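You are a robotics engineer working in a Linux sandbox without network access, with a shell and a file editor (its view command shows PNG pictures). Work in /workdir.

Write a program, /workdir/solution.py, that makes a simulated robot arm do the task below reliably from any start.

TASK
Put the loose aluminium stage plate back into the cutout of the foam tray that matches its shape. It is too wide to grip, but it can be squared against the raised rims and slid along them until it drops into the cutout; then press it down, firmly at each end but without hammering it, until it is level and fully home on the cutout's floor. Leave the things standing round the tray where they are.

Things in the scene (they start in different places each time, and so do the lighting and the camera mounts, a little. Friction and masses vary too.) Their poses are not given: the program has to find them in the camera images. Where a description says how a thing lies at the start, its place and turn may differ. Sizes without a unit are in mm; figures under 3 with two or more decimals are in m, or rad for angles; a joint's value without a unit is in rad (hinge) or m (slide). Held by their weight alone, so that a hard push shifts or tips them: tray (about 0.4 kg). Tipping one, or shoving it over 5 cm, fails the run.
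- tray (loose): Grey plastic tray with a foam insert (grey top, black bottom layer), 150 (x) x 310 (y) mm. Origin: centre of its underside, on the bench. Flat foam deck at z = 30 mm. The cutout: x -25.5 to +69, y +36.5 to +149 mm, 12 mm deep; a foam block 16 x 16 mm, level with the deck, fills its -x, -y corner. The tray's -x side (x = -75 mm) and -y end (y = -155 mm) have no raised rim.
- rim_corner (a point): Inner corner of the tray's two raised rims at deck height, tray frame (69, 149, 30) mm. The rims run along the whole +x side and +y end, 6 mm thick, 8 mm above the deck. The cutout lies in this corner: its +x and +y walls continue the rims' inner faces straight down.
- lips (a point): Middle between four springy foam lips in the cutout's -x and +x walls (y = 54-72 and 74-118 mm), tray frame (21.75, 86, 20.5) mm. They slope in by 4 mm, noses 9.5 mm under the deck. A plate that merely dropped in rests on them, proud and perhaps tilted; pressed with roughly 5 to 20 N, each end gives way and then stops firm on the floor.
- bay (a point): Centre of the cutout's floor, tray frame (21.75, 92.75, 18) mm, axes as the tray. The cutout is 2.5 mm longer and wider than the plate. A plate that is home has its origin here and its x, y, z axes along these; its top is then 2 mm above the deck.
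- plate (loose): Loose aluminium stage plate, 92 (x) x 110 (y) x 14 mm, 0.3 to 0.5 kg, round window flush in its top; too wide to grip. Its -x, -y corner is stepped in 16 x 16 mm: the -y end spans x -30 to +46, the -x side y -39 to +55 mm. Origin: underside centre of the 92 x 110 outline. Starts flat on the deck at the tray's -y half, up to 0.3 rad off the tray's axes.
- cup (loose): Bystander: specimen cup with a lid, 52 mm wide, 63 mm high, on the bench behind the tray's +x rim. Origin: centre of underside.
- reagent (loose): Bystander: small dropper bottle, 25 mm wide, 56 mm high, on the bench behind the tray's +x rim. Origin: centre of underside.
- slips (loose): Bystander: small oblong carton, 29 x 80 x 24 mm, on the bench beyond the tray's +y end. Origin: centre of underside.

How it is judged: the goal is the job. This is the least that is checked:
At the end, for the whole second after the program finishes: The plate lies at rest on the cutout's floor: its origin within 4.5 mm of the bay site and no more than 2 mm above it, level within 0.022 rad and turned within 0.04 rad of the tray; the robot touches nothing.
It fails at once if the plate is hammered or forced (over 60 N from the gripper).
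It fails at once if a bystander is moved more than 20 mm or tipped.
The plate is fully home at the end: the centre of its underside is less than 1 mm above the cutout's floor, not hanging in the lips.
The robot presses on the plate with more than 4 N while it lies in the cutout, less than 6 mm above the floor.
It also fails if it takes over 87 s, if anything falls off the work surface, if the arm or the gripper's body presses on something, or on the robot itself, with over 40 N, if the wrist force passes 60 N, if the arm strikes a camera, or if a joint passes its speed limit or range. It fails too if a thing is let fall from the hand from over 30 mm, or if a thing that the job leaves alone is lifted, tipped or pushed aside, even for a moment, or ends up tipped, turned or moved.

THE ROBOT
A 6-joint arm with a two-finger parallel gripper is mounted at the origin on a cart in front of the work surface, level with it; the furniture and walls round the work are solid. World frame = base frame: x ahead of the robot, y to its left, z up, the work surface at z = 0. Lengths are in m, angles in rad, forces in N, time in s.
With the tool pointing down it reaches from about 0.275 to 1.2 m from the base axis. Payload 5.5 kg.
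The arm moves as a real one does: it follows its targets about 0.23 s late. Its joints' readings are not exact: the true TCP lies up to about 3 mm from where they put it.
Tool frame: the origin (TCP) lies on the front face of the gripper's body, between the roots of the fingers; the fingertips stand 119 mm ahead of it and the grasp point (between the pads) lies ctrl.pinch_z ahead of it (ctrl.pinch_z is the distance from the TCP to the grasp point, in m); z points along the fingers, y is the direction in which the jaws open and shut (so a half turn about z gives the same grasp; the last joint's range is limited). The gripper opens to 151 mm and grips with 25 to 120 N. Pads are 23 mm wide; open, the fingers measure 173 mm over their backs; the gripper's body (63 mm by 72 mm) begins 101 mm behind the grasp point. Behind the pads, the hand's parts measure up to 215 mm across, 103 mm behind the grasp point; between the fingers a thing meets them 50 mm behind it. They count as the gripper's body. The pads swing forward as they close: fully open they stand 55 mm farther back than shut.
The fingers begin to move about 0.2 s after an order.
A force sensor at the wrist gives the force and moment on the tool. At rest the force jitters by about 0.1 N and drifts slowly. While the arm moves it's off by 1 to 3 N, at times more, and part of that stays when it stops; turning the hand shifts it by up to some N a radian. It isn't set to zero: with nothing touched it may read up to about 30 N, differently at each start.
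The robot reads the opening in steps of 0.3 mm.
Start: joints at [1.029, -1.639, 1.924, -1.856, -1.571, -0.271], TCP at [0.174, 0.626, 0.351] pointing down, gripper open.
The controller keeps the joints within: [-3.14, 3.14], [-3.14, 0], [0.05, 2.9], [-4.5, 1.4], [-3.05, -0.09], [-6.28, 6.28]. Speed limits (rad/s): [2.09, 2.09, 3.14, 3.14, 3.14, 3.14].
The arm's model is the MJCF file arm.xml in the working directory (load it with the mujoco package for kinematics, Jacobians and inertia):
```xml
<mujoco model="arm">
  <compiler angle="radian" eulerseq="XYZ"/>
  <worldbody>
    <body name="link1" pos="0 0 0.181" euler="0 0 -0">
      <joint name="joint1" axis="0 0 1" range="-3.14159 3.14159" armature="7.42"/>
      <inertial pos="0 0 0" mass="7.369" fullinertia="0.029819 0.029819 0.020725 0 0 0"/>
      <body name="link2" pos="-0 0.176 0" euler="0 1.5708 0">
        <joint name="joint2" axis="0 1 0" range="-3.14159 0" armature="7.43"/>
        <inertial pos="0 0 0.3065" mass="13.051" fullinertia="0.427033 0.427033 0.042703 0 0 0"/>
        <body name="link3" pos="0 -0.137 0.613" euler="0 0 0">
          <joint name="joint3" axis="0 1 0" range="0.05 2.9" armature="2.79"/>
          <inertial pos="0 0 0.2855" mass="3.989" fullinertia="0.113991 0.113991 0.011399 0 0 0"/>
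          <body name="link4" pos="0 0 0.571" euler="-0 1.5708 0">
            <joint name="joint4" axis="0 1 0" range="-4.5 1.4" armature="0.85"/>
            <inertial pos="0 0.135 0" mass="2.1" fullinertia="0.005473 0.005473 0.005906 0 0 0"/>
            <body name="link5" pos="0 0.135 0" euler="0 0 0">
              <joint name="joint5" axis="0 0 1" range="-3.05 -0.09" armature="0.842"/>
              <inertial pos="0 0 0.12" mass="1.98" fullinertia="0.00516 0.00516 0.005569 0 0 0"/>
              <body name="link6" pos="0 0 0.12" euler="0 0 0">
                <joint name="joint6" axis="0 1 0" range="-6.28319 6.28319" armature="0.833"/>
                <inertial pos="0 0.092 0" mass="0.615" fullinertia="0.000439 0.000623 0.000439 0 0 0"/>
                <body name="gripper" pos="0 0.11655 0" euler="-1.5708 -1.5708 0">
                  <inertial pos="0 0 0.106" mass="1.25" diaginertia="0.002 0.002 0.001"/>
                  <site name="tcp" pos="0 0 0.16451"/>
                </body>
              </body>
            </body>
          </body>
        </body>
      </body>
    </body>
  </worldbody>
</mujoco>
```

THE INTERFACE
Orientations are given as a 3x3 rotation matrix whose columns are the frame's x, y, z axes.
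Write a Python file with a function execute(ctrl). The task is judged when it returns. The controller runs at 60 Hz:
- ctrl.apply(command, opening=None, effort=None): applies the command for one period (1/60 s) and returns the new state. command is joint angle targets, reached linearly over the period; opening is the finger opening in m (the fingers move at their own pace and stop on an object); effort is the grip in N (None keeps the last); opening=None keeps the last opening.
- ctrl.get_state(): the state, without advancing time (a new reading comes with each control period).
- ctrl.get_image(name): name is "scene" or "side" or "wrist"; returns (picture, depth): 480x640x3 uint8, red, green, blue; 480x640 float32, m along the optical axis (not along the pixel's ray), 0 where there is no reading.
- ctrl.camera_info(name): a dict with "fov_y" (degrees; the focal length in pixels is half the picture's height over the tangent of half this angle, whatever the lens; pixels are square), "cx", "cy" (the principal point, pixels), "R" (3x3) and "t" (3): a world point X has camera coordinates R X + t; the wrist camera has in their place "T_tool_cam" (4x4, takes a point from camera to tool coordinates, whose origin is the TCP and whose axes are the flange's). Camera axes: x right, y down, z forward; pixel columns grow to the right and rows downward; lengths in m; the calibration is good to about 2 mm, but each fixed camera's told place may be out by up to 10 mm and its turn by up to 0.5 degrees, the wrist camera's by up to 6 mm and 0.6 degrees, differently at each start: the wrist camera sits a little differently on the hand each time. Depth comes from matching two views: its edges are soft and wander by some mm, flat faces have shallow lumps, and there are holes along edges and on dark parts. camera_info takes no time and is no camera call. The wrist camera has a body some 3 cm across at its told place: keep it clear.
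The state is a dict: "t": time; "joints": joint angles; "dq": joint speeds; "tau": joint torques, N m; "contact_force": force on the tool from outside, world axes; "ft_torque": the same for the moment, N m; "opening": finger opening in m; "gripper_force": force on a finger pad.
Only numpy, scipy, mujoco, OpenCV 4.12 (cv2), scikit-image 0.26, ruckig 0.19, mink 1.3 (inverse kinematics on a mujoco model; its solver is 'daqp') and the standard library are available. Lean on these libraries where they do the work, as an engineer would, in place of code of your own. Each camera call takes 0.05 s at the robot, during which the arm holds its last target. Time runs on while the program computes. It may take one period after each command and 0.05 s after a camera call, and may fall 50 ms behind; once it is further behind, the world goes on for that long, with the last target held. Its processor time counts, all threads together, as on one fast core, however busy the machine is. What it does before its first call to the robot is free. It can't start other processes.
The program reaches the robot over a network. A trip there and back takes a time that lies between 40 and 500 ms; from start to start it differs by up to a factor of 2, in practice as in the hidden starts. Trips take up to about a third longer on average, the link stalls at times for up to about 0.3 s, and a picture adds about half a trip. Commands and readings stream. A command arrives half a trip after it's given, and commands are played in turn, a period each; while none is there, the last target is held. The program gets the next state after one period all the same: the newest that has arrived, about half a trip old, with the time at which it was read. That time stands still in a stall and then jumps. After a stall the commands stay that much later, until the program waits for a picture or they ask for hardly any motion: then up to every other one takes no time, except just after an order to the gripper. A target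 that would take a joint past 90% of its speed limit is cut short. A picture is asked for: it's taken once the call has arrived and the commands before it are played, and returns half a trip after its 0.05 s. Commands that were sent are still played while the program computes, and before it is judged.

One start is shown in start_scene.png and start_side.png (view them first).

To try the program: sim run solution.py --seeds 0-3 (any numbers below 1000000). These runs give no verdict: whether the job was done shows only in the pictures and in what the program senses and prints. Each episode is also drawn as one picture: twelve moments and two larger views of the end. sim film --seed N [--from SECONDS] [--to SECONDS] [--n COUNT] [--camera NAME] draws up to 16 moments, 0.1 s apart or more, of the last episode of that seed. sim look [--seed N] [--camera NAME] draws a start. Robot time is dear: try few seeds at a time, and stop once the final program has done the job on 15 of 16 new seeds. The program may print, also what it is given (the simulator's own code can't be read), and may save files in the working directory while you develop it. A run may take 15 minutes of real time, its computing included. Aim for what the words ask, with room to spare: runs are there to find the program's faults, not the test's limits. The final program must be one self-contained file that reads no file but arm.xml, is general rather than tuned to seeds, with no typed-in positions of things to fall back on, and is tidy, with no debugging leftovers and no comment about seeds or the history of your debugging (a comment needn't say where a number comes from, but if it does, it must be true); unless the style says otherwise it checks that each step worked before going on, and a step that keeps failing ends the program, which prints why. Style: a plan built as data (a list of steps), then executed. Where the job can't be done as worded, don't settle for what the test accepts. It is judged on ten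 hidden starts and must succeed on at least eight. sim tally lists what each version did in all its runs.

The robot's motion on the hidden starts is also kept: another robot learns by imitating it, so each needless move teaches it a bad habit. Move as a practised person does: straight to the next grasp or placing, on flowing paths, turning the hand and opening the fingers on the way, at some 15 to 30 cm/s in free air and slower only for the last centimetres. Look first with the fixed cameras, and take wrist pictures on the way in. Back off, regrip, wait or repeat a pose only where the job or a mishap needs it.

View /workdir/start_scene.png

View /workdir/start_side.png

```bash
cd /workdir; ls -la; cat arm.xml | head -5; sim --help; sim run --help; nproc
```

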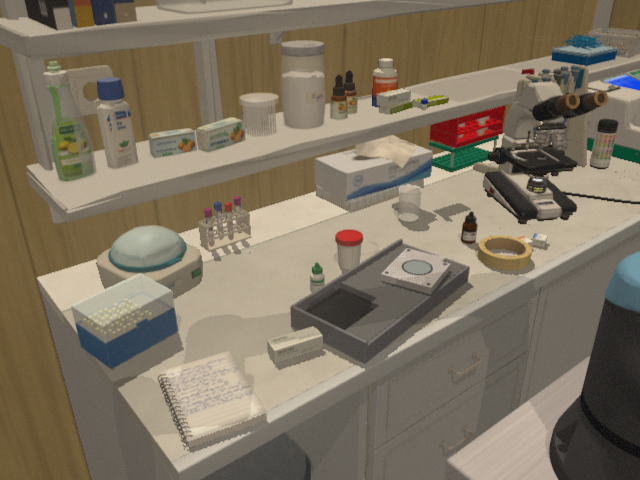

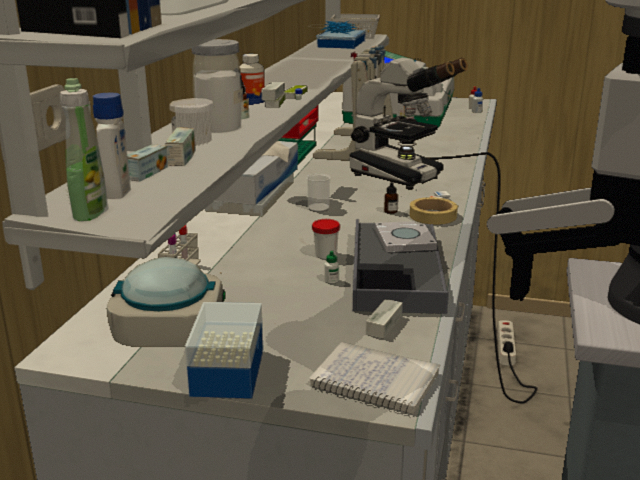

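```text
total 956
drwxr-xr-x  3 agent agent   4096 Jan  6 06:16 .
drwxr-xr-x 23 root  root    4096 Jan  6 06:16 ..
-rw-r--r--  1 agent agent   1917 Jan  1  1970 arm.xml
drwxr-xr-x  2 agent agent   4096 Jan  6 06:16 pics
-rw-r--r--  1 agent agent 482990 Jan  1  1970 start_scene.png
-rw-r--r--  1 agent agent 478915 Jan  1  1970 start_side.png
<mujoco model="arm">
  <compiler angle="radian" eulerseq="XYZ"/>
  <worldbody>
    <body name="link1" pos="0 0 0.181" euler="0 0 -0">
      <joint name="joint1" axis="0 0 1" range="-3.14159 3.14159" armature="7.42"/>
usage: sim [-h] {run,look,film,tally} ...

positional arguments:
  {run,look,film,tally}

options:
  -h, --help            show this help message and exit
usage: sim run [-h] [--seeds SEEDS] [--film] program

positional arguments:
  program

options:
  -h, --help     show this help message and exit
  --seeds SEEDS
  --film
4
```

```bash
cd /workdir; sim look --help; sim film --help; mkdir -p dev; cat > cap.py <<'E'
import numpy as np, pickle, time
def execute(ctrl):
    s=ctrl.get_state(); print(s, ctrl.pinch_z, [a for a in dir(ctrl) if a[0]!='_'])
    d={'s':s}
    for n in ['scene','side','wrist']:
        d[n]=(ctrl.get_image(n),ctrl.camera_info(n)); print(n,ctrl.camera_info(n), ctrl.get_state()['t'])
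    import glob
    k=len(glob.glob('/workdir/dev/cap*.pkl'))
    pickle.dump(d,open(f'/workdir/dev/cap{k}.pkl','wb'))
E
sim run cap.py --seeds 0-3; ls dev pics
```

```text
usage: sim look [-h] [--seed SEED] [--camera CAMERA]

options:
  -h, --help       show this help message and exit
  --seed SEED
  --camera CAMERA
usage: sim film [-h] [--seed SEED] [--from START] [--to STOP] [--n N]
                [--camera CAMERA]

options:
  -h, --help       show this help message and exit
  --seed SEED
  --from START
  --to STOP
  --n N
  --camera CAMERA
seed 0: ran (2.1 s)
  peaks (forces smoothed over 0.04 s; joint_speed as a share of its limit): {'wrist_N': 0.03, 'joint_speed': 0.0}
  printed:
    {'t': 0.0, 'joints': array([ 1.02897502, -1.63871368,  1.92424788, -1.85629051, -1.57080051,
           -0.27106489]), 'dq': array([ 5.12630850e-04, -1.15313308e-04, -1.15408257e-03,  4.56653943e-05,
           -1.19924090e-03, -1.48577839e-06]), 'tau': array([ 1.50808494e-02, -4.06262823e+01, -4.71979684e+01, -4.54144607e+00,
           -1.03772395e-02,  7.16935472e-03]), 'contact_force': array([  6.33172108,  12.25879061, -20.53916518]), 'ft_torque': array([ 0.31681189, -0.38516147, -0.1316215 ]), 'gripper_force': 0.0, 'opening': 0.150675} 0.1007 ['MotionError', 'apply', 'camera_info', 'get_image', 'get_state', 'pinch_z']
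    scene {'fov_y': 43.871802220442554, 'cx': 318.294453892932, 'cy': 249.87060143474545, 'R': array([[-0.63695282, -0.77048807, -0.02528311],
           [-0.36810947,  0.33280036, -0.86818163],
           [ 0.67733782, -0.54368378, -0.49560208]]), 't': array([0.36277798, 0.23712855, 0.69448712])} 0.1917
    side {'fov_y': 35.02386796846785, 'cx': 307.1685706878802, 'cy': 243.71797413482773, 'R': array([[-0.97212695, -0.23420064, -0.0109206 ],
           [-0.08144807,  0.38102128, -0.92097177],
           [ 0.21985316, -0.89441201, -0.38947624]]), 't': array([0.55433129, 0.07919993, 1.24787974])} 0.45
    wrist {'fov_y': 63.029707646126006, 'cx': 313.339877306279, 'cy': 240.441990374532, 'T_tool_cam': array([[ 4.64105318e-04, -9.45021574e-01, -3.27007660e-01,
             8.78003732e-02],
           [ 9.99999847e-01,  5.37297794e-04, -1.33491552e-04,
             1.64012770e-02],
           [ 3.01852891e-04, -3.27007547e-01,  9.45021678e-01,
            -1.03954780e-01],
           [ 0.00000000e+00,  0.00000000e+00,  0.00000000e+00,
             1.00000000e+00]])} 0.7167
seed 1: ran (2.31 s)
  peaks (forces smoothed over 0.04 s; joint_speed as a share of its limit): {'wrist_N': 0.03, 'joint_speed': 0.0}
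  printed:
    {'t': 0.0, 'joints': array([ 1.02900531, -1.63868592,  1.92420564, -1.85632066, -1.57079195,
           -0.27098477]), 'dq': array([ 7.76739314e-05,  1.91300985e-04, -1.06131376e-03,  2.81264963e-04,
            1.11084398e-05,  5.47329967e-04]), 'tau': array([ 1.89635946e-02, -4.06497612e+01, -4.71891066e+01, -4.53878705e+00,
            9.40836618e-03,  1.66810187e-02]), 'contact_force': array([  1.85018691, -11.62304826,  -5.29458512]), 'ft_torque': array([-0.12888757,  0.04109788, -0.12683618]), 'gripper_force': 0.0, 'opening': 0.150675} 0.1007 ['MotionError', 'apply', 'camera_info', 'get_image', 'get_state', 'pinch_z']
    scene {'fov_y': 43.871802220442554, 'cx': 318.294453892932, 'cy': 249.87060143474545, 'R': array([[-0.60336044, -0.79743935, -0.00683169],
           [-0.39012427,  0.30262672, -0.86960917],
           [ 0.69552803, -0.52202256, -0.49369344]]), 't': array([0.39953515, 0.25208184, 0.68084395])} 0.25
    side {'fov_y': 35.02386796846785, 'cx': 307.1685706878802, 'cy': 243.71797413482773, 'R': array([[-0.97631615, -0.21627019, -0.00582867],
           [-0.08252953,  0.39719945, -0.91401394],
           [ 0.19998911, -0.89188553, -0.40564091]]), 't': array([0.54919272, 0.07718244, 1.26947358])} 0.5417
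    wrist {'fov_y': 63.029707646126006, 'cx': 313.339877306279, 'cy': 240.441990374532, 'T_tool_cam': array([[ 4.64105318e-04, -9.45021574e-01, -3.27007660e-01,
             8.78009795e-02],
           [ 9.99999847e-01,  5.37297794e-04, -1.33491552e-04,
             1.63978149e-02],
           [ 3.01852891e-04, -3.27007547e-01,  9.45021678e-01,
            -1.03957831e-01],
           [ 0.00000000e+00,  0.00000000e+00,  0.00000000e+00,
             1.00000000e+00]])} 0.8583
seed 2: ran (2.25 s)
  peaks (forces smoothed over 0.04 s; joint_speed as a share of its limit): {'wrist_N': 0.03, 'joint_speed': 0.0}
  printed:
    {'t': 0.0, 'joints': array([ 1.02904608, -1.63868489,  1.92422512, -1.85629333, -1.57082491,
           -0.27096046]), 'dq': array([-7.62525784e-07, -2.01404611e-04, -1.24221841e-04,  5.34381370e-04,
           -2.93662950e-04, -4.63980536e-04]), 'tau': array([ 1.51451711e-02, -4.06655441e+01, -4.71986681e+01, -4.54180301e+00,
           -8.75257581e-03, -1.28901396e-02]), 'contact_force': array([ -0.47260874,  -4.48140728, -17.60922688]), 'ft_torque': array([ 0.13298773,  0.24853663, -0.06599412]), 'gripper_force': 0.0, 'opening': 0.150675} 0.1007 ['MotionError', 'apply', 'camera_info', 'get_image', 'get_state', 'pinch_z']
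    scene {'fov_y': 43.871802220442554, 'cx': 318.294453892932, 'cy': 249.87060143474545, 'R': array([[-0.6128924 , -0.79016517, -0.00137988],
           [-0.39424674,  0.30731037, -0.86610037],
           [ 0.6847864 , -0.53028232, -0.49986824]]), 't': array([0.3631169 , 0.24749264, 0.69819168])} 0.2667
    side {'fov_y': 35.02386796846785, 'cx': 307.1685706878802, 'cy': 243.71797413482773, 'R': array([[-0.9716328 , -0.23505455, -0.02605881],
           [-0.07126284,  0.39606519, -0.91545288],
           [ 0.22550235, -0.88762702, -0.40158059]]), 't': array([0.58796571, 0.07377743, 1.2491401 ])} 0.5583
    wrist {'fov_y': 63.029707646126006, 'cx': 313.339877306279, 'cy': 240.441990374532, 'T_tool_cam': array([[ 4.64105318e-04, -9.45021574e-01, -3.27007660e-01,
             8.77958081e-02],
           [ 9.99999847e-01,  5.37297794e-04, -1.33491552e-04,
             1.63954610e-02],
           [ 3.01852891e-04, -3.27007547e-01,  9.45021678e-01,
            -1.03962603e-01],
           [ 0.00000000e+00,  0.00000000e+00,  0.00000000e+00,
             1.00000000e+00]])} 0.85
seed 3: ran (2.21 s)
  peaks (forces smoothed over 0.04 s; joint_speed as a share of its limit): {'wrist_N': 0.03, 'joint_speed': 0.0}
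  printed:
    {'t': 0.0, 'joints': array([ 1.0290167 , -1.63869034,  1.92419487, -1.85629678, -1.57075119,
           -0.27100073]), 'dq': array([-0.00010435,  0.00039469, -0.00045537,  0.00065959, -0.00079904,
           -0.00031627]), 'tau': array([ 1.59354494e-04, -4.06920607e+01, -4.72027019e+01, -4.52171546e+00,
           -3.03439029e-04, -2.56029076e-03]), 'contact_force': array([ 5.76687657, -0.05380209,  0.47875737]), 'ft_torque': array([-0.00164021, -0.07489919, -0.0389336 ]), 'gripper_force': 0.0, 'opening': 0.150675} 0.1007 ['MotionError', 'apply', 'camera_info', 'get_image', 'get_state', 'pinch_z']
    scene {'fov_y': 43.871802220442554, 'cx': 318.294453892932, 'cy': 249.87060143474545, 'R': array([[-0.59486181, -0.80353916,  0.02154625],
           [-0.40647017,  0.27756952, -0.870481  ],
           [ 0.69348499, -0.52657381, -0.4917302 ]]), 't': array([0.37727704, 0.27019822, 0.69415794])} 0.2167
    side {'fov_y': 35.02386796846785, 'cx': 307.1685706878802, 'cy': 243.71797413482773, 'R': array([[-0.9645988 , -0.26248627,  0.0254972 ],
           [-0.12813423,  0.38196981, -0.91524897],
           [ 0.23050113, -0.88611513, -0.4020811 ]]), 't': array([0.56556036, 0.10234339, 1.25008977])} 0.4917
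    wrist {'fov_y': 63.029707646126006, 'cx': 313.339877306279, 'cy': 240.441990374532, 'T_tool_cam': array([[ 4.64105318e-04, -9.45021574e-01, -3.27007660e-01,
             8.77996204e-02],
           [ 9.99999847e-01,  5.37297794e-04, -1.33491552e-04,
             1.63997103e-02],
           [ 3.01852891e-04, -3.27007547e-01,  9.45021678e-01,
            -1.03956641e-01],
           [ 0.00000000e+00,  0.00000000e+00,  0.00000000e+00,
             1.00000000e+00]])} 0.8333
4 run
dev:
cap0.pkl
cap1.pkl
cap2.pkl
cap3.pkl

pics:
```

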